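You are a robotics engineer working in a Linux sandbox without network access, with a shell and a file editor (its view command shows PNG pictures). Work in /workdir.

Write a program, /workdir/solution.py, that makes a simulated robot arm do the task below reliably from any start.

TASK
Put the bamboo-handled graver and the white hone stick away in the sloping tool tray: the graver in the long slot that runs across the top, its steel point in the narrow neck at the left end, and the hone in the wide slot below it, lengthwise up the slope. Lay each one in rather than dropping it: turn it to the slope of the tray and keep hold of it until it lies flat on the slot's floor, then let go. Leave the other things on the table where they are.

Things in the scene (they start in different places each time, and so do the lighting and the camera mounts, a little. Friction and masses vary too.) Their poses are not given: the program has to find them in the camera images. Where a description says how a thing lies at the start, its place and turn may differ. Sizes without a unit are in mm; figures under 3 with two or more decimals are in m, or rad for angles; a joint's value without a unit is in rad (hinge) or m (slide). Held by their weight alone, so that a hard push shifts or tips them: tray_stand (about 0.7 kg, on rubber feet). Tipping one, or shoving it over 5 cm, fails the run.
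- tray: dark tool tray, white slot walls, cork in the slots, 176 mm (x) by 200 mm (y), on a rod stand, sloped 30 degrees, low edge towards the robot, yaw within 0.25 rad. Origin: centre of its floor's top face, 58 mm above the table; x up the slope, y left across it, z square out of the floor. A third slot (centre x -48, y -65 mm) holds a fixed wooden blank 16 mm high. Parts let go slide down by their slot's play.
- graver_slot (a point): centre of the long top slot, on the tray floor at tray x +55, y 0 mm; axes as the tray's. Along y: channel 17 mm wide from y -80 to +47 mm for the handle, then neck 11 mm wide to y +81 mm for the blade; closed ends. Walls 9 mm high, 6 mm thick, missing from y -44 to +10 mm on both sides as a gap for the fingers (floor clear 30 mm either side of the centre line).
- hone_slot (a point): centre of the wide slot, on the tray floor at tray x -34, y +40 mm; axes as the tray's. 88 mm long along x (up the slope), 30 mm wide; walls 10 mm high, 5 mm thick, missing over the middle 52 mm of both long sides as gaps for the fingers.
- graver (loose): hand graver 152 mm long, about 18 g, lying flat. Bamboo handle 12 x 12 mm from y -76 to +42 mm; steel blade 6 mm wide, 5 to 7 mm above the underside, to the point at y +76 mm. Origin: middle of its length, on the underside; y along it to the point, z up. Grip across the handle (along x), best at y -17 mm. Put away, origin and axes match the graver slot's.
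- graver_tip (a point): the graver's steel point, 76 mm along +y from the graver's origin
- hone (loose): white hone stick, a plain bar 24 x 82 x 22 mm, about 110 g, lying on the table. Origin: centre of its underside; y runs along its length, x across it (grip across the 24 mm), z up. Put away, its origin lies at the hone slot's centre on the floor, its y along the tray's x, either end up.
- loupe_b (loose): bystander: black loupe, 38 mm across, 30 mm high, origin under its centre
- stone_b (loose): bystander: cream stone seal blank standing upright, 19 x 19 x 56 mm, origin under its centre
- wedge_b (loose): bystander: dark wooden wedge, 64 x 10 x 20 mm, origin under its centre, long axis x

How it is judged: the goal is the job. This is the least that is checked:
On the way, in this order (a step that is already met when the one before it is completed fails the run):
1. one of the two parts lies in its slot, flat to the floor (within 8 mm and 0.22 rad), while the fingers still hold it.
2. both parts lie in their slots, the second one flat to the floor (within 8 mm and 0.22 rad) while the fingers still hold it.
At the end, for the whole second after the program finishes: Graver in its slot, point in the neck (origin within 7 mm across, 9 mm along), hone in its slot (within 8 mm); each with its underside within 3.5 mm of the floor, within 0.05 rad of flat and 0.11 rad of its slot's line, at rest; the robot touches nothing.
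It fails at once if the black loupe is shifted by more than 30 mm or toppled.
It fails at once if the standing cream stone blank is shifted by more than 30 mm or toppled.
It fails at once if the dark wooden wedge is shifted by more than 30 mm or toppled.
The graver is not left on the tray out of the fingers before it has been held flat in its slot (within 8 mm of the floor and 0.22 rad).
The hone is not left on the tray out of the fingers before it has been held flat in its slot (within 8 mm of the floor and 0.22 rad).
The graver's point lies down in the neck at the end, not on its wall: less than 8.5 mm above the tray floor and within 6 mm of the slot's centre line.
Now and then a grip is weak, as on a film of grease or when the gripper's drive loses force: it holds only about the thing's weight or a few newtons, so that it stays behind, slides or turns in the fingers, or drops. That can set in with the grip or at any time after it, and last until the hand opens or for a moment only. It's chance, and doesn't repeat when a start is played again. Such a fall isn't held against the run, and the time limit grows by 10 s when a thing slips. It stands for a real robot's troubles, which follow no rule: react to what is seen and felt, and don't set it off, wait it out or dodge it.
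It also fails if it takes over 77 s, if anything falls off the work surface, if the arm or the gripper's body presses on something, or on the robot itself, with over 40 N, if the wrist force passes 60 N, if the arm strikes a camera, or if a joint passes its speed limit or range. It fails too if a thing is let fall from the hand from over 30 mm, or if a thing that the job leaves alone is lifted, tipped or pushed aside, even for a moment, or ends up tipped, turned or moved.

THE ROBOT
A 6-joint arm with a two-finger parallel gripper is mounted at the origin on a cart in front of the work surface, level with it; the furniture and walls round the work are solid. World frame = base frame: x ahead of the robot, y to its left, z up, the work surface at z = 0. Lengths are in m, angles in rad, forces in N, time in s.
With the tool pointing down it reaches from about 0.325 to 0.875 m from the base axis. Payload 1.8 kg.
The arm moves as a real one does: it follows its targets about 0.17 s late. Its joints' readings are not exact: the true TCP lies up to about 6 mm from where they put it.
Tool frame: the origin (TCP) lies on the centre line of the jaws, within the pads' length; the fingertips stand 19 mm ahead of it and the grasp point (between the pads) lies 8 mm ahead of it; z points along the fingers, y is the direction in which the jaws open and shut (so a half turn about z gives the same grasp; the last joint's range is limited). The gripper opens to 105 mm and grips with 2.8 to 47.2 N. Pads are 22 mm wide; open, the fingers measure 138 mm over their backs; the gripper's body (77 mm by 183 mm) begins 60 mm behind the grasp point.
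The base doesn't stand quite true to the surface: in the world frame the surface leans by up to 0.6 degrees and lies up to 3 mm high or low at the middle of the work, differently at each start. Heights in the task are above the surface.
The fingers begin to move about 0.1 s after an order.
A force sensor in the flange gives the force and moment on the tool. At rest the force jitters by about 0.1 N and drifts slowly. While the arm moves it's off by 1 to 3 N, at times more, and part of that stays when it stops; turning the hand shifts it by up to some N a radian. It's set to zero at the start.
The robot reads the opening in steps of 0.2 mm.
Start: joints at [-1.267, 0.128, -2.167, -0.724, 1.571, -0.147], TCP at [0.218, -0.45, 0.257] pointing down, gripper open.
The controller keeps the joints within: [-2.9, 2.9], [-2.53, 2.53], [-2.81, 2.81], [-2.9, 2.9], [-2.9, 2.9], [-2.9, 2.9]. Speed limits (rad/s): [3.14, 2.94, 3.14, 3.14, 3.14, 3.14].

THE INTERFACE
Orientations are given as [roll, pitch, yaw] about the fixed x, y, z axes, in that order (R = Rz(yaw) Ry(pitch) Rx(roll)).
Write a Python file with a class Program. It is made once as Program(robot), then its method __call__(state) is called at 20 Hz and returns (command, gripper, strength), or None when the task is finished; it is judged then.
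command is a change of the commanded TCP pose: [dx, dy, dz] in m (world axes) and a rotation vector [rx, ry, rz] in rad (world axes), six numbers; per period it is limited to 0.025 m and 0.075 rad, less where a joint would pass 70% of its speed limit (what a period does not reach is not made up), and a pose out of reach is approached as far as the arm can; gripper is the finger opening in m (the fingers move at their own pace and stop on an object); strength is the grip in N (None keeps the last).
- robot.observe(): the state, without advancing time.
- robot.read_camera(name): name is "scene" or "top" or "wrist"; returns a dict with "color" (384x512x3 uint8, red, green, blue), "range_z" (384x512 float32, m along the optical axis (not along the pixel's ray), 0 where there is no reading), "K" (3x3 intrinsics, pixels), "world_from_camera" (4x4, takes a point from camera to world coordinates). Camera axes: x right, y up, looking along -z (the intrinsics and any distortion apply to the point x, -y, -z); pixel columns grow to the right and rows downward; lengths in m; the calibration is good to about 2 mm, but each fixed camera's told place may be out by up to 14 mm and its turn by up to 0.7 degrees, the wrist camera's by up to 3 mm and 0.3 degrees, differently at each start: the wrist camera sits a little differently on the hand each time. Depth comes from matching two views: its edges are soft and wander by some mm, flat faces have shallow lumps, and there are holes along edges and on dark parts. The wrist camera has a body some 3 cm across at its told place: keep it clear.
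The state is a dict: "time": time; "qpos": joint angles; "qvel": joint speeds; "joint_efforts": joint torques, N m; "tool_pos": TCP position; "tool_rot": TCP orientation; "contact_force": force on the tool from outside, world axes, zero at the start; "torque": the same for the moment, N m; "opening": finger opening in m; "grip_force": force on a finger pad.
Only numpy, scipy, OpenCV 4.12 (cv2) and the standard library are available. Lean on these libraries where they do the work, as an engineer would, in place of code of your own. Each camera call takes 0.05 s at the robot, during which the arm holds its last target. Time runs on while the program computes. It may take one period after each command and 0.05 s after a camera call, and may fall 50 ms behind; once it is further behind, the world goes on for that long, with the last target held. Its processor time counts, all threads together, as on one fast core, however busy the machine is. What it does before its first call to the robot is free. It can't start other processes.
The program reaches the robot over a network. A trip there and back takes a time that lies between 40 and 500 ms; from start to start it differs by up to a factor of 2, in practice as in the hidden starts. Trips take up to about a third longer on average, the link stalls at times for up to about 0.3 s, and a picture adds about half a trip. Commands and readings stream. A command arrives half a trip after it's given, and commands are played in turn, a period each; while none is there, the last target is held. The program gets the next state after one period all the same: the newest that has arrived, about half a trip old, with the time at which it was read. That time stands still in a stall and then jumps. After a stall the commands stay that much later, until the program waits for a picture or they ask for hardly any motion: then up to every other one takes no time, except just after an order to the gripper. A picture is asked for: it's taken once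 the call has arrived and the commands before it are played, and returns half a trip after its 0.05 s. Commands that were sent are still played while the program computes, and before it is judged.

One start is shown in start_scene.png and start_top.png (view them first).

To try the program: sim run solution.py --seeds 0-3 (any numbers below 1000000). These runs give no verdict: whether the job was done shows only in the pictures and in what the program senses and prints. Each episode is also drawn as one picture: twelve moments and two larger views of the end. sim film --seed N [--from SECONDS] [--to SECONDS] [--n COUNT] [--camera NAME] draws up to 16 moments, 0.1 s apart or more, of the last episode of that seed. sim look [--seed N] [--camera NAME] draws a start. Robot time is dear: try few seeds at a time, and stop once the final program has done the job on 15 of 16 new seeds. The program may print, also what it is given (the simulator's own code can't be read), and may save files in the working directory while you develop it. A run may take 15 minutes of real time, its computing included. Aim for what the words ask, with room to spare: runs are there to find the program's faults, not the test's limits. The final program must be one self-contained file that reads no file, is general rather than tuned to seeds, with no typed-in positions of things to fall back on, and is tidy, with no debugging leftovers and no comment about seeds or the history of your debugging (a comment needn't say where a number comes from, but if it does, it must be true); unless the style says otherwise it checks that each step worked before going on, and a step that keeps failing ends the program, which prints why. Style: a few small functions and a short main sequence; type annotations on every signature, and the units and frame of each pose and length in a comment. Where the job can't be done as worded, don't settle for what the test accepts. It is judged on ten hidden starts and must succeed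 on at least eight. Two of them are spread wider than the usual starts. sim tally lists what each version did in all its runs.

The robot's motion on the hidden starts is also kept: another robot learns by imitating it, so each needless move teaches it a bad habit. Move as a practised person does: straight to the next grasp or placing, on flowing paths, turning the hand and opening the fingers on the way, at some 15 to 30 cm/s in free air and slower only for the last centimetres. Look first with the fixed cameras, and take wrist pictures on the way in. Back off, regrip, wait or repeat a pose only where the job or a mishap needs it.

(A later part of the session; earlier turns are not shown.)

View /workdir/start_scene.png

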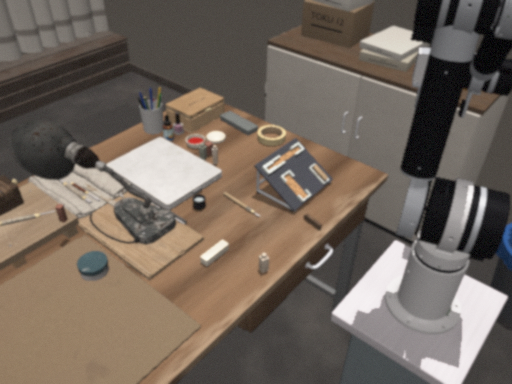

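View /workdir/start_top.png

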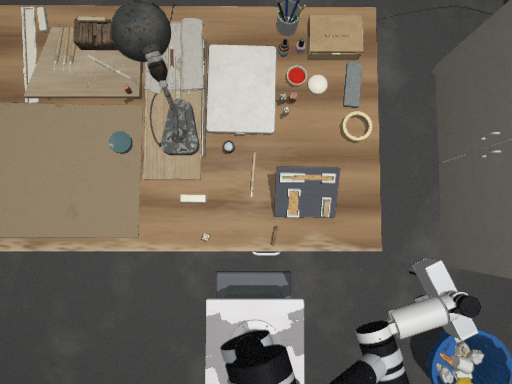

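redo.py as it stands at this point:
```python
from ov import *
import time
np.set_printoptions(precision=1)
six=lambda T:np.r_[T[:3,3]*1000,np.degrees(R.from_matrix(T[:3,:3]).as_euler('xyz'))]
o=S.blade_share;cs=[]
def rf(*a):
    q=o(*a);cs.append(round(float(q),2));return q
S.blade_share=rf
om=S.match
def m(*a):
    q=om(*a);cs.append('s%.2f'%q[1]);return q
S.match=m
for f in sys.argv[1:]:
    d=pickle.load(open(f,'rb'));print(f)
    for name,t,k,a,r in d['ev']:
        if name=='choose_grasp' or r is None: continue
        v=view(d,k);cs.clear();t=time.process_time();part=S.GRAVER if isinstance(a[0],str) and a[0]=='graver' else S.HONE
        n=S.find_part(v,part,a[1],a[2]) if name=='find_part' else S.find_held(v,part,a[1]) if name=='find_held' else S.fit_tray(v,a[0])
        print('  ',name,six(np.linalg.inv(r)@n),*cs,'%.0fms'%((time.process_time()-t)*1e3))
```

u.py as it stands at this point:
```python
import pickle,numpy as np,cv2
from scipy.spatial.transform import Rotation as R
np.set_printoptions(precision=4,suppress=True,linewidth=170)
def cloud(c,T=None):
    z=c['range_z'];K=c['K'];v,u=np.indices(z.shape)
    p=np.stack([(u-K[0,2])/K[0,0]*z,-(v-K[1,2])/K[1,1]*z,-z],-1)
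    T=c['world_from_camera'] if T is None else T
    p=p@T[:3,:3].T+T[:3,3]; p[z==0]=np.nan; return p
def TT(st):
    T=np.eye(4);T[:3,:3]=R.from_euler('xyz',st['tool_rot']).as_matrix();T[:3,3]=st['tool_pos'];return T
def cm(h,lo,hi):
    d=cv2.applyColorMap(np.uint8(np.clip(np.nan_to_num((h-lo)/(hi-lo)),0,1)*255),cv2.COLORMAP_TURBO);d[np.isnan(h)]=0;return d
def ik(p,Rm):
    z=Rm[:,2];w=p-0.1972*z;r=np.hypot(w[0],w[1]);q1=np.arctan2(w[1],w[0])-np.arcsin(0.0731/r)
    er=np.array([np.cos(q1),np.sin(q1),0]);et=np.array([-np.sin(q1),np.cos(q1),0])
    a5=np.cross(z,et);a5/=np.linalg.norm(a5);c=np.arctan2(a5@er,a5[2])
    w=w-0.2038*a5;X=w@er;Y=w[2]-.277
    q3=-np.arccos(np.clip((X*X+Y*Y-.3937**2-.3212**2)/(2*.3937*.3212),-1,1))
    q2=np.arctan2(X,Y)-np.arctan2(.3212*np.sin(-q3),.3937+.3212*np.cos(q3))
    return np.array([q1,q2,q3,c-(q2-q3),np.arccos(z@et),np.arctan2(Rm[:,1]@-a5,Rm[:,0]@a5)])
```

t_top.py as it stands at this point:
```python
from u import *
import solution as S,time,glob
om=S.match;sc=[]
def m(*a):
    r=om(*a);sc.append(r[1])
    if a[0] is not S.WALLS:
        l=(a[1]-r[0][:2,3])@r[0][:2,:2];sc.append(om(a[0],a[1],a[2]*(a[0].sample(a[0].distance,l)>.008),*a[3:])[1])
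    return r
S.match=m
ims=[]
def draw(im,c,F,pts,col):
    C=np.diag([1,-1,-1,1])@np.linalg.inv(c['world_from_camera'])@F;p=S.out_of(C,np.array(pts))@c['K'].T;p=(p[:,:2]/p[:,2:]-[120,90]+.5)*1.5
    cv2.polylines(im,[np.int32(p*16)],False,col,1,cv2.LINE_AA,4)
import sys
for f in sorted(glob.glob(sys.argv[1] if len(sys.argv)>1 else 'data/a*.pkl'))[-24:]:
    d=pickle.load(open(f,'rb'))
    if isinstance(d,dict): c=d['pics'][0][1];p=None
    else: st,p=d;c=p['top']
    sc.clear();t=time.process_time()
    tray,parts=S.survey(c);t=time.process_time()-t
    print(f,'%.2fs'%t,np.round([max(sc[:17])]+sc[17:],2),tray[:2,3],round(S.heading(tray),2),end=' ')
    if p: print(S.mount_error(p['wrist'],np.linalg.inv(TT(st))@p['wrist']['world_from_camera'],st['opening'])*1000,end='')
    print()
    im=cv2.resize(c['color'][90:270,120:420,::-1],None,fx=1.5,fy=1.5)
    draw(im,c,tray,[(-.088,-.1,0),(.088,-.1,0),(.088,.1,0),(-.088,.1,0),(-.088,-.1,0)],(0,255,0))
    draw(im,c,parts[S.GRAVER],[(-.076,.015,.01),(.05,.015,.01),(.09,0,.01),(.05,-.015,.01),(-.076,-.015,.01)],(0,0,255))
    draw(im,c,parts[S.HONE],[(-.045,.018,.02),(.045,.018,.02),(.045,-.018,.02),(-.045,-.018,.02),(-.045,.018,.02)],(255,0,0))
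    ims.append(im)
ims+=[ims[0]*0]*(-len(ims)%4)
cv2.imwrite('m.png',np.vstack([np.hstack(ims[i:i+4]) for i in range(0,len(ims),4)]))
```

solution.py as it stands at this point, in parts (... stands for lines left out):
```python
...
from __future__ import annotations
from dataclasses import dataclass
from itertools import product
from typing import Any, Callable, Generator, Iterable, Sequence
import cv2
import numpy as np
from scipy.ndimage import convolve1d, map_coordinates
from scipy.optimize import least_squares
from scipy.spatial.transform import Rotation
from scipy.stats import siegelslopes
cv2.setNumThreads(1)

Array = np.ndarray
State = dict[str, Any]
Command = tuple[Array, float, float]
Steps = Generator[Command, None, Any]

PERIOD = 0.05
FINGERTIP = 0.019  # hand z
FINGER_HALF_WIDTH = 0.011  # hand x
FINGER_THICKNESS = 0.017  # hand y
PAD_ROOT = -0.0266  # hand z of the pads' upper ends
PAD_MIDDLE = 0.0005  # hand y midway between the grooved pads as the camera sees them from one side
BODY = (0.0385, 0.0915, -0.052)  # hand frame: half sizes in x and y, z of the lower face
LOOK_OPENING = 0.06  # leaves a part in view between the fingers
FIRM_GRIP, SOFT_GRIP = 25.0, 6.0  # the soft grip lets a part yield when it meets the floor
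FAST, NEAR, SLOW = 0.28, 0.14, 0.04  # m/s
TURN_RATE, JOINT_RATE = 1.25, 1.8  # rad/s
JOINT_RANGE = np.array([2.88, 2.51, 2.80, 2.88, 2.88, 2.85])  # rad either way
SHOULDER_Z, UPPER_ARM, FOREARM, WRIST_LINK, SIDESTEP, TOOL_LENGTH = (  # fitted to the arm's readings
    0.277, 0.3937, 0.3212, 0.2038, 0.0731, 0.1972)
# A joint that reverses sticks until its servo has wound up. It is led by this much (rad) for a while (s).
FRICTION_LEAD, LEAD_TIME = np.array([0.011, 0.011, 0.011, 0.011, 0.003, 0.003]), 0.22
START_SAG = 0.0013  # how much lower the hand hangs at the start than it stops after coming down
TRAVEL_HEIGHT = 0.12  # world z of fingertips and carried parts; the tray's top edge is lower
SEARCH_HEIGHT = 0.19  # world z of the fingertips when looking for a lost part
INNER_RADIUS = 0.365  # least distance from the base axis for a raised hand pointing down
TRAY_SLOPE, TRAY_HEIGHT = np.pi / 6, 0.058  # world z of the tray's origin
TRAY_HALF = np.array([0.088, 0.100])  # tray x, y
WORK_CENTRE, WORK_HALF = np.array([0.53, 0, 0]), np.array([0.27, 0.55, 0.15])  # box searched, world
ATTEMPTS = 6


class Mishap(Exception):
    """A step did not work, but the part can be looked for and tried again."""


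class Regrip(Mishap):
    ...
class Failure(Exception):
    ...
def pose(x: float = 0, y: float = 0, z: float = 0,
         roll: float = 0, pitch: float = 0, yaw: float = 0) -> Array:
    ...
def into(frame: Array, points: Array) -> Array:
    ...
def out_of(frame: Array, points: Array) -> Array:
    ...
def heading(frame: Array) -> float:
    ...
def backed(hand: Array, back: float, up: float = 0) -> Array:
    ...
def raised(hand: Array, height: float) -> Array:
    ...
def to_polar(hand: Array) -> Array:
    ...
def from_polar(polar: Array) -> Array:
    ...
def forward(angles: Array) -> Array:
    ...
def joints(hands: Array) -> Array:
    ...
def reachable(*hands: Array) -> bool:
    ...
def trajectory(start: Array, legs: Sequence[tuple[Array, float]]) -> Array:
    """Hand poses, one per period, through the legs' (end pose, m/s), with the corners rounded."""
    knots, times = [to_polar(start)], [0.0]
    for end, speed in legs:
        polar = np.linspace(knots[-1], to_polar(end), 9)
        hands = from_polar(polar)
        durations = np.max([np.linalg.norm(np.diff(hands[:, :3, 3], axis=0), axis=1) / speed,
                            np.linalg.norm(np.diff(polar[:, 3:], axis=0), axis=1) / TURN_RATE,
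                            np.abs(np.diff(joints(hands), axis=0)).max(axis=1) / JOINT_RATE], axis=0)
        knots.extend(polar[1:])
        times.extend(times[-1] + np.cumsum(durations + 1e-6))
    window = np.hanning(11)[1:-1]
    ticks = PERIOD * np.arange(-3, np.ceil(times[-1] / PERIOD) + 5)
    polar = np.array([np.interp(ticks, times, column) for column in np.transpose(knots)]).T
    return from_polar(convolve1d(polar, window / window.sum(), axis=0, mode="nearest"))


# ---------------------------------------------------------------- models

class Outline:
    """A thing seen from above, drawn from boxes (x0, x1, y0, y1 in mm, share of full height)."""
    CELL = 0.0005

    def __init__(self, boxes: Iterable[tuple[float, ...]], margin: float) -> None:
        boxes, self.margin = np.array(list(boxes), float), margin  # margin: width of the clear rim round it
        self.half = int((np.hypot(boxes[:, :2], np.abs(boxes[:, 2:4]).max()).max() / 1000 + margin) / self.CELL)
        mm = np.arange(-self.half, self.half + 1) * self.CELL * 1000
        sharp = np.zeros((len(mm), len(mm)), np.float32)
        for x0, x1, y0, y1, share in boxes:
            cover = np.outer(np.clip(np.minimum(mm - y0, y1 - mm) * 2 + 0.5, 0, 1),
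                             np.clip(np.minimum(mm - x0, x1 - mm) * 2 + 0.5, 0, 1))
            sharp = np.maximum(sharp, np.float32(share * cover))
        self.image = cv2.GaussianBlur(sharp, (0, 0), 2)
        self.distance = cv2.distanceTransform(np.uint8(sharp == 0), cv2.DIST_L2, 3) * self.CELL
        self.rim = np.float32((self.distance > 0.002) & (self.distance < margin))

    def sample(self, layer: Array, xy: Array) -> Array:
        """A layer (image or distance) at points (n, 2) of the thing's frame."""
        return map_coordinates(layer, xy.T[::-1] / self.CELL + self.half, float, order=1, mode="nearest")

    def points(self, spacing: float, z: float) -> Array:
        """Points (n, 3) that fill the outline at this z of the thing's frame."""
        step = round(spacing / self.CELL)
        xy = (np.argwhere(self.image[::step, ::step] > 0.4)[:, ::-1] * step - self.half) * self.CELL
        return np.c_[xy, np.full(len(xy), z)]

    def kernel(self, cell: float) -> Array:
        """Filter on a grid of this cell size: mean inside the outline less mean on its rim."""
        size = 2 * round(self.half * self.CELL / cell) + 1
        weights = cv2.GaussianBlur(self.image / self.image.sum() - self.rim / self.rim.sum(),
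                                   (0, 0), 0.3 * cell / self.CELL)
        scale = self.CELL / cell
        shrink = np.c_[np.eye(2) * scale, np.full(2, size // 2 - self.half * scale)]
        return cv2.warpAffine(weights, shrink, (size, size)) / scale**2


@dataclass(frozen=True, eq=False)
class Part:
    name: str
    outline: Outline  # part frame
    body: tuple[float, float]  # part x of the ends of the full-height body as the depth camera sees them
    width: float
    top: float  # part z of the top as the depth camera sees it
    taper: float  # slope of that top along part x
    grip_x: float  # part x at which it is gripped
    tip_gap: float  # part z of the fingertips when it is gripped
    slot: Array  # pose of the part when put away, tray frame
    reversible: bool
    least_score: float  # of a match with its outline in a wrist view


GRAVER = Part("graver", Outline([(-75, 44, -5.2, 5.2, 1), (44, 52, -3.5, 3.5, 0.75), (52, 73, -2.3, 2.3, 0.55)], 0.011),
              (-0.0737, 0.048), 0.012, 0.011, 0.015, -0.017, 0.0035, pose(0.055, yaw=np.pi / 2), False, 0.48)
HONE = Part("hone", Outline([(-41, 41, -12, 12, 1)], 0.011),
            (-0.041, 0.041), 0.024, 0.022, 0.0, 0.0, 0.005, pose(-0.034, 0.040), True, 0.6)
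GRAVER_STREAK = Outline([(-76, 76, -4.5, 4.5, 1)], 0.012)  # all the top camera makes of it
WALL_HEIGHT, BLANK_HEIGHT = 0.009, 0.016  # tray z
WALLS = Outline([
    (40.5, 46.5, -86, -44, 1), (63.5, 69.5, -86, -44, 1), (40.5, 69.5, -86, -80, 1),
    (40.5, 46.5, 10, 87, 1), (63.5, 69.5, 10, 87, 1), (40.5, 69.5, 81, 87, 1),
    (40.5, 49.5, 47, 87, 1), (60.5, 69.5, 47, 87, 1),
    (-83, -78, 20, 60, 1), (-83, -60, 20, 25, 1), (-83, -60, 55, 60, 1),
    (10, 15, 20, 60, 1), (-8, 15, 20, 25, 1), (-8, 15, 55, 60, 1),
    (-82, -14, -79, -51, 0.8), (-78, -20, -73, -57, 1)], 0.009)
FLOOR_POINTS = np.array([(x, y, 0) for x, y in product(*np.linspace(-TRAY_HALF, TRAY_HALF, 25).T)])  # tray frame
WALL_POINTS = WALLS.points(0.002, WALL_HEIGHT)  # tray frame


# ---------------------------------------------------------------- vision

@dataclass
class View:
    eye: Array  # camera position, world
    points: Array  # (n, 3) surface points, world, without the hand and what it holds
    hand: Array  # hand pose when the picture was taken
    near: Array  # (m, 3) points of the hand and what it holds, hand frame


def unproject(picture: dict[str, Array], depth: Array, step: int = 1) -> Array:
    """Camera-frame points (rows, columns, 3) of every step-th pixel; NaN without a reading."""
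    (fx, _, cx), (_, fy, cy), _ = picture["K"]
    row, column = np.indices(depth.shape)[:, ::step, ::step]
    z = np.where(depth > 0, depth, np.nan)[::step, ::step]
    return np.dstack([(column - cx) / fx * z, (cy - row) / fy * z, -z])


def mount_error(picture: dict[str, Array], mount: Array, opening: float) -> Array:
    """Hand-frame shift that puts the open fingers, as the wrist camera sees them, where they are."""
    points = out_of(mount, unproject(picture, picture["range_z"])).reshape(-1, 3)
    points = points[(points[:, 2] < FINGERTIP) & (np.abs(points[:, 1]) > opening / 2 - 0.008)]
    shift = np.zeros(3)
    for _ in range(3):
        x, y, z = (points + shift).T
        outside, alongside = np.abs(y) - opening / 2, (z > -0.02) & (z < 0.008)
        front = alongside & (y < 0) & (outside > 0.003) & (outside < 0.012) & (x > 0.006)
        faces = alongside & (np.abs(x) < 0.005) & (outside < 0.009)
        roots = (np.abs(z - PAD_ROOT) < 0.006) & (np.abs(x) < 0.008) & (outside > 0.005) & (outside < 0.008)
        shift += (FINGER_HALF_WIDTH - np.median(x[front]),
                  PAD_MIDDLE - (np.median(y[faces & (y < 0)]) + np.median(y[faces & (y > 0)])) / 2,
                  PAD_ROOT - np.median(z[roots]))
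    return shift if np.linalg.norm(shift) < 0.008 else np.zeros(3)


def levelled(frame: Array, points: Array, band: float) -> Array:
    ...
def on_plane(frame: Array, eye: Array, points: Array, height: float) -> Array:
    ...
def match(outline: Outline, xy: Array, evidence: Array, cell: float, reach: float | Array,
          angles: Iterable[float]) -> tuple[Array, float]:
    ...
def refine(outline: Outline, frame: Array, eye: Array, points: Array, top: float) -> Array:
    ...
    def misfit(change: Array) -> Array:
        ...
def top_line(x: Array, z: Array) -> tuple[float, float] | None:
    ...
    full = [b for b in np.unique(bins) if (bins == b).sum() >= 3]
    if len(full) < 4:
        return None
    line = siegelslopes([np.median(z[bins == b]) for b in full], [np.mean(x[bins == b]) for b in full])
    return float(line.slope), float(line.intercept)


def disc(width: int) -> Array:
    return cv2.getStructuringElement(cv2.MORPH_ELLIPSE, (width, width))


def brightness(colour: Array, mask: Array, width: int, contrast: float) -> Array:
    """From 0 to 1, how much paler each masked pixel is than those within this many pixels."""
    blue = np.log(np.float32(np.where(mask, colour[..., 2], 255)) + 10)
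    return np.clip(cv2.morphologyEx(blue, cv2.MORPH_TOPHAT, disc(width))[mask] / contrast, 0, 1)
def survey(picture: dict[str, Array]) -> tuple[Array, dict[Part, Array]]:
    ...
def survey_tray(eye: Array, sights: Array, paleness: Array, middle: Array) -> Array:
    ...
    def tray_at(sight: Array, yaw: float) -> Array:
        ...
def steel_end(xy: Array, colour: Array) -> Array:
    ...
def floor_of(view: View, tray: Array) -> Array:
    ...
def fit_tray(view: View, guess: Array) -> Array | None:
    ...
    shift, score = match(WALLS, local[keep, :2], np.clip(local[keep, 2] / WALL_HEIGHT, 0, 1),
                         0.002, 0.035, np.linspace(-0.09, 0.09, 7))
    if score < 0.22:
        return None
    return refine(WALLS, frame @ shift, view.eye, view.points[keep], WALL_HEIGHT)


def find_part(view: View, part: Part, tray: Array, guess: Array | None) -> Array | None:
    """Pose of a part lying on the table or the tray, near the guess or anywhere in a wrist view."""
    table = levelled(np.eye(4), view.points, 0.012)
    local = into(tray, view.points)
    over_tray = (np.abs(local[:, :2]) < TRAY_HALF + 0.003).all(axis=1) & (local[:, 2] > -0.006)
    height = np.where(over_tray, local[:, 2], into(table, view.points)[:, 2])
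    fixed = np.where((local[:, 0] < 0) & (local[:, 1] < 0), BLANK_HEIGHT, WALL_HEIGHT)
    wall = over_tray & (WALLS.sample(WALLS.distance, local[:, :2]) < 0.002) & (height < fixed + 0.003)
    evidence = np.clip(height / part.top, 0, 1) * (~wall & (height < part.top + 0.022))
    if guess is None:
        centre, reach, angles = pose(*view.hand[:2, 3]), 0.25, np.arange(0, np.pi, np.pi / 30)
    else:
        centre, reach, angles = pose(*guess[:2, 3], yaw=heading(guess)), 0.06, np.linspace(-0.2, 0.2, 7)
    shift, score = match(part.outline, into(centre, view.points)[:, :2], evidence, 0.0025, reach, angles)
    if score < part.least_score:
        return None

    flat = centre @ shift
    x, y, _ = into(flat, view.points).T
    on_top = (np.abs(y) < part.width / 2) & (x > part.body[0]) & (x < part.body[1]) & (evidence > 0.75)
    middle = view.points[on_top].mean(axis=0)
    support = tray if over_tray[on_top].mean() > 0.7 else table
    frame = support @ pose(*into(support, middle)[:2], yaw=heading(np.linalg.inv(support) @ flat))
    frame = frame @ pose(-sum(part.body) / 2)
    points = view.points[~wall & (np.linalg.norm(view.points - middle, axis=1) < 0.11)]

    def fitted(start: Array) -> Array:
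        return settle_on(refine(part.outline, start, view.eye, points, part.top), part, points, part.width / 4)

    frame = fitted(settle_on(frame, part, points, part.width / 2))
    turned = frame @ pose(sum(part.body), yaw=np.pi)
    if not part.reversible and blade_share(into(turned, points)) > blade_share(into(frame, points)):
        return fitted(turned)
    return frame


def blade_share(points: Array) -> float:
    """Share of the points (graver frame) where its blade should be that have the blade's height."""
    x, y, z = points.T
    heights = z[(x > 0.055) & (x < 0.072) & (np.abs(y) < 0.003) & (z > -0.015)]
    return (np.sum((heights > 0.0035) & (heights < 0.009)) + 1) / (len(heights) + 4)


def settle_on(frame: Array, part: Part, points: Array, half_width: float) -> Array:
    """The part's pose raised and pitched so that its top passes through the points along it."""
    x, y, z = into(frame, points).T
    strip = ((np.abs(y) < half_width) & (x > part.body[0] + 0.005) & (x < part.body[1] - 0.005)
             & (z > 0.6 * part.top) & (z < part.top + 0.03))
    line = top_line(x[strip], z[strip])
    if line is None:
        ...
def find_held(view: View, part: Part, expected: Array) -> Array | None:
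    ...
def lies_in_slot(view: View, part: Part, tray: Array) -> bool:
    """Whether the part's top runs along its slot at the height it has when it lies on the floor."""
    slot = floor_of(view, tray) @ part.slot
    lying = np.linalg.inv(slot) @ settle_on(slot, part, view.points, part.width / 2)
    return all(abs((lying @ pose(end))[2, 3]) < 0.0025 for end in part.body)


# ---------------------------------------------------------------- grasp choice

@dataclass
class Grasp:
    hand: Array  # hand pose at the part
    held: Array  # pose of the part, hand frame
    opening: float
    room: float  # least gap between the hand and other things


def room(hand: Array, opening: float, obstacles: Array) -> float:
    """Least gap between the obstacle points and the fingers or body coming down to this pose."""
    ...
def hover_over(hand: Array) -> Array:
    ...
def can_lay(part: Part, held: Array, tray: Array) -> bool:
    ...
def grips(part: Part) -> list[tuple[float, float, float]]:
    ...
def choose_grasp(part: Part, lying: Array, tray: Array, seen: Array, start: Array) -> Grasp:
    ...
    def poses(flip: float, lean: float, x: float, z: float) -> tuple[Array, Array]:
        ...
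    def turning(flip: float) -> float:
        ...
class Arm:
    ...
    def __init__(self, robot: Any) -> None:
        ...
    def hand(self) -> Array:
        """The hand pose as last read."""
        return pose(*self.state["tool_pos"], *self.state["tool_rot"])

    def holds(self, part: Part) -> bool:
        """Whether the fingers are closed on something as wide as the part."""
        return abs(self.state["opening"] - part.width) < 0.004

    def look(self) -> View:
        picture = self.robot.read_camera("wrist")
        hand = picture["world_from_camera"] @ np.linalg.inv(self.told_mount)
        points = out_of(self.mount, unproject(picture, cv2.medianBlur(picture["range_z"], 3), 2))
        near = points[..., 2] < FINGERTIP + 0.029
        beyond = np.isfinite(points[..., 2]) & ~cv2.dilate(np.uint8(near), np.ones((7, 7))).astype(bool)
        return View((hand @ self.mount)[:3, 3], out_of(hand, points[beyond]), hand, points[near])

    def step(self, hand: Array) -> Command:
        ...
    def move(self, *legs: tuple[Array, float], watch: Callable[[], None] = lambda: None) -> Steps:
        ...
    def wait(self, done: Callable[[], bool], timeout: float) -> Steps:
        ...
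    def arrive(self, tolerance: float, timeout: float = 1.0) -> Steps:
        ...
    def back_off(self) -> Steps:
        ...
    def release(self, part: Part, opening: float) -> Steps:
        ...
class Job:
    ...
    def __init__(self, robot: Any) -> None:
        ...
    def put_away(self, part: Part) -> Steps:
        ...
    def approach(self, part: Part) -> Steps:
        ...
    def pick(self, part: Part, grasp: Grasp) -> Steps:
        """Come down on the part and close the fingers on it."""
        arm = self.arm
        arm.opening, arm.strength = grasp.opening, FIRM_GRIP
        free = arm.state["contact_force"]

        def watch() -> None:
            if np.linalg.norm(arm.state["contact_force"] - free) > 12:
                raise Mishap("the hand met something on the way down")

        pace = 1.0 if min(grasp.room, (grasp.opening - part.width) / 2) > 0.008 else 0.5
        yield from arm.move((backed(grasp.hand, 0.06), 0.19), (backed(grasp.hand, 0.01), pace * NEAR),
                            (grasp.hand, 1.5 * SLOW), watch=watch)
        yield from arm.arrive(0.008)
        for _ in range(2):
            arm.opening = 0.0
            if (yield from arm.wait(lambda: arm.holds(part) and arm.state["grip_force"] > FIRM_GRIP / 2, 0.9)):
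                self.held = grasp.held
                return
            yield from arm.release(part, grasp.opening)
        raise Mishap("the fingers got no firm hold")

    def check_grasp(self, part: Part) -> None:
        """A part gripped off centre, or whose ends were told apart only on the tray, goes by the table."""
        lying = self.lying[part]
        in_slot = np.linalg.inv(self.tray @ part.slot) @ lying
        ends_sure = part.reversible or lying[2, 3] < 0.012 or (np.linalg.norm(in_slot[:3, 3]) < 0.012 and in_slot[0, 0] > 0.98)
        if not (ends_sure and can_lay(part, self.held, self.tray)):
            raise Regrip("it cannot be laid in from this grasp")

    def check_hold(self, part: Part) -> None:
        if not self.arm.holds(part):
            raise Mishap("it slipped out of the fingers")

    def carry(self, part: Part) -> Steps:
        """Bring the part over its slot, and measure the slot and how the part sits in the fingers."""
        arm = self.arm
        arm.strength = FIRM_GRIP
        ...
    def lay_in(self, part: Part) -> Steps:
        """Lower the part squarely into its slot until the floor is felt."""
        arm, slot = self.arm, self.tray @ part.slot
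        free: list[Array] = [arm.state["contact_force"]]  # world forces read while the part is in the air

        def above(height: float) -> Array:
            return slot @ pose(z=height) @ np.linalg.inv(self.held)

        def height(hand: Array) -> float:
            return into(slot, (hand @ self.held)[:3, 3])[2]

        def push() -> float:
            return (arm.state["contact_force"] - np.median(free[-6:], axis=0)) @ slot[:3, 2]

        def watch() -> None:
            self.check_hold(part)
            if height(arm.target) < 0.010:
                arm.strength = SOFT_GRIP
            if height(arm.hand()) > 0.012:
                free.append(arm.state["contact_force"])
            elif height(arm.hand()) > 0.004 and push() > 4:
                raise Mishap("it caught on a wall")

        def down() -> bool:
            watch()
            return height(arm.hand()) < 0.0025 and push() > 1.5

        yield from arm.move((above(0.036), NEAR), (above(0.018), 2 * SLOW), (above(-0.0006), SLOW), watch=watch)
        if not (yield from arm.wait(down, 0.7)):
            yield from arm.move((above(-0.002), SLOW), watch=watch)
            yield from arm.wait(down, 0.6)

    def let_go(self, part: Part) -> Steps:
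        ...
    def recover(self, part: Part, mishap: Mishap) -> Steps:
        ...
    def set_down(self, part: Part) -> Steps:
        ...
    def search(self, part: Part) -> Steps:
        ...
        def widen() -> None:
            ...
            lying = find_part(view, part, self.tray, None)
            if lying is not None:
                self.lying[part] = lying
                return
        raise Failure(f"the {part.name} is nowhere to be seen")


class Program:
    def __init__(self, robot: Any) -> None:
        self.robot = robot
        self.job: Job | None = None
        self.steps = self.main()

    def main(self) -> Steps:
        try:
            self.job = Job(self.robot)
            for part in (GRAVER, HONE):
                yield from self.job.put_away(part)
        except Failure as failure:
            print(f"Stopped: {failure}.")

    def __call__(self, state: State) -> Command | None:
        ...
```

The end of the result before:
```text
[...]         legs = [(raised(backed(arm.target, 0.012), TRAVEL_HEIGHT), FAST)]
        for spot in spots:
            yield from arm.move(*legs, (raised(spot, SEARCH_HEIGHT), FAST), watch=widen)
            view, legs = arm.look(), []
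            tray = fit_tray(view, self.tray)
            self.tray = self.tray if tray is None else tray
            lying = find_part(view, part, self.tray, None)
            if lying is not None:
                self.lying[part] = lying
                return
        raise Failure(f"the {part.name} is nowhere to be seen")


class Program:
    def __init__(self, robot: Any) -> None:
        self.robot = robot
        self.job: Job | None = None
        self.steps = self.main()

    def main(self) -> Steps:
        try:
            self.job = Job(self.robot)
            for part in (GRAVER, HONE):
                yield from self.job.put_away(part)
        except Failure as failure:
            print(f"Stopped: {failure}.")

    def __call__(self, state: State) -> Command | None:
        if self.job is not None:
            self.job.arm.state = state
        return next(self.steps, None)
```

```bash
cd /workdir; python3 - <<'E'
s=open('solution.py').read()
a=s.index("GRAVER = Part(");b=s.index("GRAVER_STREAK =")
s=s[:a]+'''GRAVER = Part(
    "graver", Outline([(-75, 44, -5.2, 5.2, 1), (44, 52, -3.5, 3.5, 0.75), (52, 73, -2.3, 2.3, 0.55)], 0.011),
    body=(-0.0737, 0.048), width=0.012, top=0.011, taper=0.015, grip_x=-0.017, tip_gap=0.0035,
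    slot=pose(0.055, 0, yaw=np.pi / 2), reversible=False, least_score=0.48)
HONE = Part(
    "hone", Outline([(-41, 41, -12, 12, 1)], 0.011),
    body=(-0.041, 0.041), width=0.024, top=0.022, taper=0.0, grip_x=0.0, tip_gap=0.0045,
    slot=pose(-0.034, 0.040), reversible=True, least_score=0.6)
'''+s[b:]
s=s.replace("class Part:\n",'class Part:\n    """A loose part and how it is handled; lengths in m."""\n').replace("    width: float\n","    width: float  # along part y, between the jaws\n").replace("    reversible: bool\n","    reversible: bool  # whether it may go in either way round\n")
s=s.replace("class View:\n",'class View:\n    """What one wrist picture shows; lengths in m."""\n').replace("class Grasp:\n",'class Grasp:\n    """A way to take hold of a part; lengths in m."""\n')
s=s.replace("hand: Array  # hand pose when the picture was taken","hand: Array  # hand pose when the picture was taken, world").replace("hand: Array  # hand pose at the part","hand: Array  # hand pose at the part, world").replace("    opening: float\n    room","    opening: float  # of the fingers on the way down\n    room")
s=s.replace("WALLS = Outline([\n","WALLS = Outline([  # tray frame: the graver's slot, the hone's slot, the third slot with its blank\n")
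s=s.replace("# all the top camera makes of it","# part frame, as the top camera sees it")
s=s.replace("PERIOD = 0.05\n","PERIOD = 0.05  # s\n").replace("FINGERTIP = 0.019  # hand z","\n# The hand, in m and N.\nFINGERTIP = 0.019  # hand z").replace("FAST, NEAR, SLOW = 0.28, 0.14, 0.04  # m/s","\n# The arm and its motion, in m unless marked.\nFAST, DESCENT, NEAR, SLOW = 0.28, 0.19, 0.14, 0.04  # m/s").replace("TRAY_SLOPE, TRAY_HEIGHT = np.pi / 6, 0.058  # world z of the tray's origin","\n# The scene, in m unless marked.\nTRAY_SLOPE = np.pi / 6  # rad\nTRAY_HEIGHT = 0.058  # world z of the tray's origin").replace("# box searched, world\nATTEMPTS = 6","# box searched, world\n\nATTEMPTS = 6  # per part")
s=s.replace("0.06), 0.19)","0.06), DESCENT)")
s=s.replace('''        boxes, self.margin = np.array(list(boxes), float), margin  # margin: width of the clear rim round it
        self.half = int((np.hypot(boxes[:, :2], np.abs(boxes[:, 2:4]).max()).max() / 1000 + margin) / self.CELL)
''','''        table = np.array(boxes, float)
        self.margin = margin  # m, width of the clear rim round the thing
        self.half = int((np.hypot(*np.abs(table[:, :4]).reshape(-1, 2, 2).max(axis=(0, 2))) / 1000 + margin) / self.CELL)
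''').replace("boxes: Iterable[tuple[float, ...]]","boxes: Sequence[tuple[float, ...]]").replace("    CELL = 0.0005\n","    CELL = 0.0005  # m\n")
s=s.replace("self.half = int((np.hypot(*np.abs(table[:, :4]).reshape(-1, 2, 2).max(axis=(0, 2))) / 1000 + margin) / self.CELL)","radius = np.hypot(np.abs(table[:, :2]).max(), np.abs(table[:, 2:4]).max()) / 1000\n        self.half = int((radius + margin) / self.CELL)")
s=s.replace("def disc(width: int) -> Array:\n",'def disc(width: int) -> Array:\n    """Round structuring element this many pixels across."""\n')
s=s.replace("    def look(self) -> View:\n",'    def look(self) -> View:\n        """Take a wrist picture."""\n')
s=s.replace("    def check_hold(self, part: Part) -> None:\n",'    def check_hold(self, part: Part) -> None:\n        """The fingers must still be on the part."""\n')
s=s.replace("class Program:\n",'class Program:\n    """Runs the job, one command per period."""\n\n').replace("    def main(self) -> Steps:\n",'    def main(self) -> Steps:\n        """Survey the table, then put away the graver and the hone."""\n')
s=s.replace('''        ends_sure = part.reversible or lying[2, 3] < 0.012 or (np.linalg.norm(in_slot[:3, 3]) < 0.012 and in_slot[0, 0] > 0.98)
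        if not (ends_sure and''','''        on_table = lying[2, 3] < 0.012
        at_slot = np.linalg.norm(in_slot[:3, 3]) < 0.012 and abs(heading(in_slot)) < 0.2
        if not ((part.reversible or on_table or at_slot) and''')
s=s.replace('''        """Lower the part squarely into its slot until the floor is felt."""
''','''        """Lower the part squarely into its slot until the floor is felt; heights are tray z of the part.

        A weak grip passes on too little force to feel, so the hand goes at most 2 mm past the
        floor as seen; the picture after letting go then shows whether the part lies on it.
        """
''').replace("        def push() -> float:\n","        def push() -> float:  # N, out of the floor\n")
a=s.index("def find_part(");b=s.index("def blade_share")
s=s[:a]+'''def relief(view: View, table: Array, tray: Array) -> tuple[Array, Array, Array]:
    """For each point: its height over the table or tray floor, whether over the tray, whether a wall."""
    local = into(tray, view.points)
    over_tray = (np.abs(local[:, :2]) < TRAY_HALF + 0.003).all(axis=1) & (local[:, 2] > -0.006)
    height = np.where(over_tray, local[:, 2], into(table, view.points)[:, 2])
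    fixed = np.where((local[:, 0] < 0) & (local[:, 1] < 0), BLANK_HEIGHT, WALL_HEIGHT)
    wall = over_tray & (WALLS.sample(WALLS.distance, local[:, :2]) < 0.002) & (height < fixed + 0.003)
    return height, over_tray, wall


def find_part(view: View, part: Part, tray: Array, guess: Array | None) -> Array | None:
    """Pose of a part lying on the table or the tray, near the guess or anywhere in a wrist view."""
    table = levelled(np.eye(4), view.points, 0.012)
    height, over_tray, wall = relief(view, table, tray)
    evidence = np.clip(height / part.top, 0, 1) * (~wall & (height < part.top + 0.022))
    if guess is None:
        centre, reach, angles = pose(*view.hand[:2, 3]), 0.25, np.arange(0, np.pi, np.pi / 30)
    else:
        centre, reach, angles = pose(*guess[:2, 3], yaw=heading(guess)), 0.06, np.linspace(-0.2, 0.2, 7)
    shift, score = match(part.outline, into(centre, view.points)[:, :2], evidence, 0.0025, reach, angles)
    if score < part.least_score:
        return None

    flat = centre @ shift
    x, y, _ = into(flat, view.points).T
    on_top = (np.abs(y) < part.width / 2) & (x > part.body[0]) & (x < part.body[1]) & (evidence > 0.75)
    middle = view.points[on_top].mean(axis=0)
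    support = tray if over_tray[on_top].mean() > 0.7 else table
    rough = support @ pose(*into(support, middle)[:2], yaw=heading(np.linalg.inv(support) @ flat))
    around = view.points[~wall & (np.linalg.norm(view.points - middle, axis=1) < 0.11)]
    return fit_part(part, rough @ pose(-sum(part.body) / 2), view.eye, around)


def fit_part(part: Part, rough: Array, eye: Array, points: Array) -> Array:
    """The part's pose fitted to the points round its rough pose, with the graver the right way round."""
    def fitted(start: Array) -> Array:
        return settle_on(refine(part.outline, start, eye, points, part.top), part, points, part.width / 4)

    frame = fitted(settle_on(rough, part, points, part.width / 2))
    turned = frame @ pose(sum(part.body), yaw=np.pi)
    if not part.reversible and blade_share(into(turned, points)) > blade_share(into(frame, points)):
        return fitted(turned)
    return frame


'''+s[b:]
open('solution.py','w').write(s)
E
awk 'length>120{print FILENAME": "FNR": "length}' solution.py; python3 -m pyflakes solution.py 2>&1 | head -3; python3 redo.py data/r2153088_2095.pkl data/r2153103_2092.pkl data/r2156315_2409.pkl; python3 t_top.py 'data/r*.pkl' | cut -c1-80
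python3 - <<'E'
from u import *
import glob,solution as S
for f in sorted(glob.glob('data/a*.pkl')):
    st,p=pickle.load(open(f,'rb'));c=p['wrist'];M=np.linalg.inv(TT(st))@c['world_from_camera'];o=st['opening']
    sh=S.mount_error(c,M,o);P=S.out_of(M,S.unproject(c,c['range_z'])).reshape(-1,3)+sh;P=P[(P[:,2]<.019)&(abs(P[:,1])>o/2-.008)];x,y,z=P.T
    out=abs(y)-o/2;al=(z>-.02)&(z<.008);fa=al&(abs(x)<.005)&(out<.009)
    print((al&(y<0)&(out>.003)&(out<.012)&(x>.006)).sum(),(fa&(y<0)).sum(),(fa&(y>0)).sum(),((abs(z-S.PAD_ROOT)<.006)&(abs(x)<.008)&(out>.005)&(out<.008)).sum(),end=' | ')
E
sed -n 295,470p solution.py
```

```text
data/r2153088_2095.pkl
   find_part [-4.6  0.2 -0.   0.   0.   0.7] s0.63 0.03 0.62 31ms
   find_held [-3.2 -0.   0.   0.   1.1  0. ] 1ms
   fit_tray [-0.3  0.2 -0.  -0.   0.  -0.2] s0.57 22ms
   find_part [0.3 0.1 0.  0.  0.1 0.5] s0.87 18ms
   find_held [-0.  0.  0. -0.  0.  0.] 1ms
   fit_tray [-0.1  0.1 -0.   0.  -0.  -0.1] s0.57 23ms
data/r2153103_2092.pkl
   find_part [-1.1  0.2  0.2 -0.  -0.2  0.1] s0.71 0.02 0.81 21ms
   find_held [-0.1  0.   0.1  0.   0.7  0. ] 1ms
   fit_tray [ 0.4  0.2 -0.   0.  -0.  -0.1] s0.34 19ms
   find_part [ 1.   0.  -0.   0.  -0.1 -0.4] s0.86 16ms
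   find_held [-0. -0.  0.  0.  0.  0.] 1ms
   fit_tray [-0.3  0.3  0.   0.  -0.   0.1] s0.53 23ms
data/r2156315_2409.pkl
   find_part [ 0. -0.  0. -0.  0. -0.] s0.65 0.03 0.73 24ms
   find_held [ 0.  0. -0. -0.  0.  0.] 1ms
   fit_tray [-0.  0.  0. -0.  0. -0.] s0.53 22ms
   find_held [ 0.  0. -0.  0. -0. -0.] 1ms
   fit_tray [ 0.  0. -0.  0.  0.  0.] s0.62 25ms
   find_part [ 0. -0.  0. -0.  0. -0.] s0.84 18ms
   find_held [-0.  0.  0.  0.  0.  0.] 1ms
   fit_tray [ 0. -0.  0.  0.  0.  0.] s0.56 21ms
   find_held [-0. -0.  0. -0.  0.  0.] 1ms
   fit_tray [-0. -0. -0.  0.  0.  0.] s0.57 23ms
data/r2149092_1718.pkl 0.26s [0.53 0.82 0.31 0.62 0.28] [ 0.4774 -0.2229] 0.0 
data/r2149167_1719.pkl 0.26s [0.45 0.73 0.36 0.62 0.35] [ 0.5634 -0.1949] 0.15 
data/r2152015_1948.pkl 0.26s [0.45 0.73 0.36 0.62 0.35] [ 0.5634 -0.1949] 0.15 
data/r2152035_1946.pkl 0.25s [0.53 0.82 0.31 0.62 0.28] [ 0.4774 -0.2229] 0.0 
data/r2153088_2095.pkl 0.25s [0.57 0.8  0.32 0.64 0.26] [ 0.4958 -0.0822] -0.2 
data/r2153092_2093.pkl 0.25s [0.53 0.8  0.34 0.66 0.26] [ 0.4805 -0.2094] -0.25 
data/r2153097_2096.pkl 0.24s [0.53 0.79 0.38 0.59 0.27] [ 0.5499 -0.2335] -0.2 
data/r2153103_2092.pkl 0.25s [0.56 0.78 0.32 0.54 0.28] [ 0.4561 -0.1888] -0.15 
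data/r2155752_2365.pkl 0.24s [0.55 0.83 0.31 0.63 0.26] [ 0.5709 -0.2696] -0.25 
data/r2156048_2387.pkl 0.25s [0.55 0.8  0.31 0.6  0.29] [ 0.4938 -0.1607] -0.2 
data/r2156315_2409.pkl 0.24s [0.55 0.81 0.39 0.55 0.35] [ 0.4987 -0.2114] -0.15 
data/r2156713_2437.pkl 0.25s [0.55 0.82 0.31 0.65 0.27] [ 0.5108 -0.1306] -0.05 
data/r2157863_2491.pkl 0.25s [0.55 0.8  0.31 0.6  0.29] [ 0.4938 -0.1607] -0.2 
data/r2158172_2516.pkl 0.25s [0.53 0.84 0.33 0.58 0.34] [ 0.4984 -0.1712] 0.1 
795 398 989 694 | 792 414 1149 844 | 697 303 829 813 | 757 344 930 747 | 717 340 883 817 | 770 381 1052 809 | 746 372 982 787 | 686 373 972 698 | 823 332 995 539 | 751 400 1028 554 | 716 328 693 746 | 782 436 855 653 |         faces = alongside & (np.abs(x) < 0.005) & (outside < 0.009)
        roots = (np.abs(z - PAD_ROOT) < 0.006) & (np.abs(x) < 0.008) & (outside > 0.005) & (outside < 0.008)
        shift += (FINGER_HALF_WIDTH - np.median(x[front]),
                  PAD_MIDDLE - (np.median(y[faces & (y < 0)]) + np.median(y[faces & (y > 0)])) / 2,
                  PAD_ROOT - np.median(z[roots]))
    return shift if np.linalg.norm(shift) < 0.008 else np.zeros(3)


def levelled(frame: Array, points: Array, band: float) -> Array:
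    """The frame moved onto the main plane among the points within this band of its x-y plane."""
    local = into(frame, points)
    local = local[np.abs(local[:, 2]) < band][::3]
    if len(local) < 200:
        return frame
    design, plane = np.c_[local[:, :2], np.ones(len(local))], np.array([0, 0, np.median(local[:, 2])])
    for share in (70, 60, 60, 60):
        miss = np.abs(local[:, 2] - design @ plane)
        keep = miss <= np.percentile(miss, share)
        plane = np.linalg.lstsq(design[keep], local[keep, 2], rcond=None)[0]
    return frame @ pose(z=plane[2], roll=np.arctan(plane[1]), pitch=-np.arctan(plane[0]))


def on_plane(frame: Array, eye: Array, points: Array, height: float) -> Array:
    """Where the lines of sight to the points cross the frame's plane z = height: (n, 2), that frame."""
    eye, points = into(frame, eye), into(frame, points)
    return eye[:2] + (points - eye)[:, :2] * ((height - eye[2]) / (points - eye)[:, 2:])


def match(outline: Outline, xy: Array, evidence: Array, cell: float, reach: float | Array,
          angles: Iterable[float]) -> tuple[Array, float]:
    """Best pose of the outline within reach of the origin, and its score (1 at best).

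    xy (n, 2) are samples, and evidence says from 0 to 1 how much each looks like the thing.
    """
    kernel = outline.kernel(cell)
    half, steps = len(kernel) // 2, np.full(2, reach / cell).astype(int)
    size = 2 * (half + steps) + 1
    index = np.rint(xy / cell).astype(int) + half + steps
    keep = ((index >= 0) & (index < size)).all(axis=1)
    cells = index[keep] @ [1, size[0]]
    total, count = (cv2.GaussianBlur(np.float32(np.bincount(cells, weights, size.prod())).reshape(size[::-1]),
                                     (3, 3), 0.4) for weights in (evidence[keep], None))
    grid = (total + 0.001) / (count + 0.01)  # cells out of sight count as slight evidence
    best = (-np.inf, 0.0, (0, 0))
    for angle in angles:
        turned = cv2.warpAffine(kernel, cv2.getRotationMatrix2D((half, half), -np.degrees(angle), 1), kernel.shape)
        _, score, _, place = cv2.minMaxLoc(cv2.matchTemplate(grid, turned, cv2.TM_CCORR))
        best = max(best, (score, angle, place))
    return pose(*(np.array(best[2]) - steps) * cell, yaw=best[1]), best[0]


def refine(outline: Outline, frame: Array, eye: Array, points: Array, top: float) -> Array:
    """The frame slid and turned in its plane to fit the outline to the points' heights."""
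    xy = on_plane(frame, eye, points, 0.75 * top)
    keep = outline.sample(outline.distance, xy) < outline.margin
    xy, share = xy[keep], np.clip(into(frame, points[keep])[:, 2] / top, 0, 1)

    def misfit(change: Array) -> Array:
        x, y, yaw = change
        turn = np.array([[np.cos(yaw), -np.sin(yaw)], [np.sin(yaw), np.cos(yaw)]])
        return outline.sample(outline.image, (xy - (x, y)) @ turn) - share

    fit = least_squares(misfit, np.zeros(3), x_scale=(0.003, 0.003, 0.05), loss="soft_l1", f_scale=0.3,
                        ftol=1e-4, max_nfev=20)
    return frame @ pose(*fit.x[:2], yaw=fit.x[2])


def top_line(x: Array, z: Array) -> tuple[float, float] | None:
    """Slope and intercept of the upper surface in a side view (x, z) of a strip of points."""
    bins = np.rint(x / 0.004)
    full = [b for b in np.unique(bins) if (bins == b).sum() >= 3]
    if len(full) < 4:
        return None
    line = siegelslopes([np.median(z[bins == b]) for b in full], [np.mean(x[bins == b]) for b in full])
    return float(line.slope), float(line.intercept)


def disc(width: int) -> Array:
    """Round structuring element this many pixels across."""
    return cv2.getStructuringElement(cv2.MORPH_ELLIPSE, (width, width))


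def brightness(colour: Array, mask: Array, width: int, contrast: float) -> Array:
    """From 0 to 1, how much paler each masked pixel is than those within this many pixels."""
    blue = np.log(np.float32(np.where(mask, colour[..., 2], 255)) + 10)
    return np.clip(cv2.morphologyEx(blue, cv2.MORPH_TOPHAT, disc(width))[mask] / contrast, 0, 1)


def survey(picture: dict[str, Array]) -> tuple[Array, dict[Part, Array]]:
    """Rough poses of the tray and of the parts from a picture by the top camera."""
    camera, colour = picture["world_from_camera"], picture["color"]
    eye = camera[:3, 3]
    sights = out_of(camera, unproject(picture, np.ones_like(picture["range_z"])))
    points = out_of(camera, unproject(picture, cv2.medianBlur(picture["range_z"], 5)))
    work = (np.abs(points - WORK_CENTRE) < WORK_HALF).all(axis=2)
    height = np.float32(np.nan_to_num(into(levelled(np.eye(4), points[work], 0.04), points)[..., 2]))

    pixel = eye[2] / picture["K"][0, 0]  # m on the table
    slope = np.hypot(*np.gradient(cv2.blur(height, (7, 7)))) / pixel
    sloped = work & (np.abs(slope - np.tan(TRAY_SLOPE)) < 0.25) & (height > 0.015)
    column, row = cv2.minMaxLoc(cv2.GaussianBlur(np.float32(sloped), (0, 0), 0.05 / pixel))[3]
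    tray = survey_tray(eye, sights[work], brightness(colour, work, 7, 0.5), sights[row, column])

    furniture = cv2.dilate(cv2.morphologyEx(np.uint8(height > 0.008), cv2.MORPH_OPEN, disc(15)), disc(9))
    bare = (furniture == 0)[work]
    parts = {}
    for part, outline, width, contrast in ((HONE, HONE.outline, 13, 0.7), (GRAVER, GRAVER_STREAK, 7, 0.3)):
        xy = on_plane(pose(*WORK_CENTRE), eye, sights[work], part.top)
        evidence = brightness(colour, work, width, contrast) * bare
        found, score = match(outline, xy, evidence, 0.003, WORK_HALF[:2], np.arange(0, np.pi, np.pi / 60))
        if score < 0.25:
            raise Failure(f"the top camera does not show the {part.name}")
        local = (xy - found[:2, 3]) @ found[:2, :2]
        bare &= outline.sample(outline.distance, local) > 0.008
        if not part.reversible:
            found = found @ steel_end(local, np.float32(colour[work]))
        parts[part] = pose(*WORK_CENTRE) @ found
    return tray, parts


def survey_tray(eye: Array, sights: Array, paleness: Array, middle: Array) -> Array:
    """The tray's pose from its white walls; sights and middle are world points on lines of sight."""
    def tray_at(sight: Array, yaw: float) -> Array:
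        x, y = on_plane(np.eye(4), eye, sight[None], TRAY_HEIGHT)[0]
        return pose(x, y, TRAY_HEIGHT, pitch=-TRAY_SLOPE, yaw=yaw)

    fits = []
    for yaw in np.linspace(-0.4, 0.4, 17):
        frame = tray_at(middle, yaw)
        shift, score = match(WALLS, on_plane(frame, eye, sights, WALL_HEIGHT), paleness, 0.003, 0.06, [0.0])
        fits.append((score, tray_at((frame @ shift)[:3, 3], yaw)))
    score, tray = max(fits, key=lambda fit: fit[0])
    if score < 0.2:
        raise Failure("the top camera does not show the tray")
    return tray


def steel_end(xy: Array, colour: Array) -> Array:
    """Change of the graver's pose that points it at the greyer end of its samples (xy in its frame)."""
    greyness = colour[:, 2] / (colour[:, 0] + 1)
    strip = np.abs(xy[:, 1]) < 0.006
    ahead, behind = (np.sort(greyness[strip & (np.abs(xy[:, 0] - x) < 0.04)])[-12:].mean() for x in (0.045, -0.045))
    return pose(yaw=0 if ahead >= behind else np.pi)


def floor_of(view: View, tray: Array) -> Array:
    """The tray's pose moved onto its floor as a wrist view shows it."""
    inside = (np.abs(into(tray, view.points)[:, :2]) < TRAY_HALF - 0.01).all(axis=1)
    return levelled(tray, view.points[inside], 0.025)


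def fit_tray(view: View, guess: Array) -> Array | None:
    """The tray's pose from its floor and walls in a wrist view, or None if they are not there."""
    frame = floor_of(view, guess)
    local = into(frame, view.points)
    keep = (np.abs(local[:, 2] - 0.008) < 0.011) & (np.abs(local[:, :2]) < TRAY_HALF + 0.03).all(axis=1)
    shift, score = match(WALLS, local[keep, :2], np.clip(local[keep, 2] / WALL_HEIGHT, 0, 1),
                         0.002, 0.035, np.linspace(-0.09, 0.09, 7))
    if score < 0.22:
        return None
    return refine(WALLS, frame @ shift, view.eye, view.points[keep], WALL_HEIGHT)


def relief(view: View, table: Array, tray: Array) -> tuple[Array, Array, Array]:
    """For each point: its height over the table or tray floor, whether over the tray, whether a wall."""
    local = into(tray, view.points)
    over_tray = (np.abs(local[:, :2]) < TRAY_HALF + 0.003).all(axis=1) & (local[:, 2] > -0.006)
    height = np.where(over_tray, local[:, 2], into(table, view.points)[:, 2])
    fixed = np.where((local[:, 0] < 0) & (local[:, 1] < 0), BLANK_HEIGHT, WALL_HEIGHT)
    wall = over_tray & (WALLS.sample(WALLS.distance, local[:, :2]) < 0.002) & (height < fixed + 0.003)
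    return height, over_tray, wall


def find_part(view: View, part: Part, tray: Array, guess: Array | None) -> Array | None:
    """Pose of a part lying on the table or the tray, near the guess or anywhere in a wrist view."""
    table = levelled(np.eye(4), view.points, 0.012)
```

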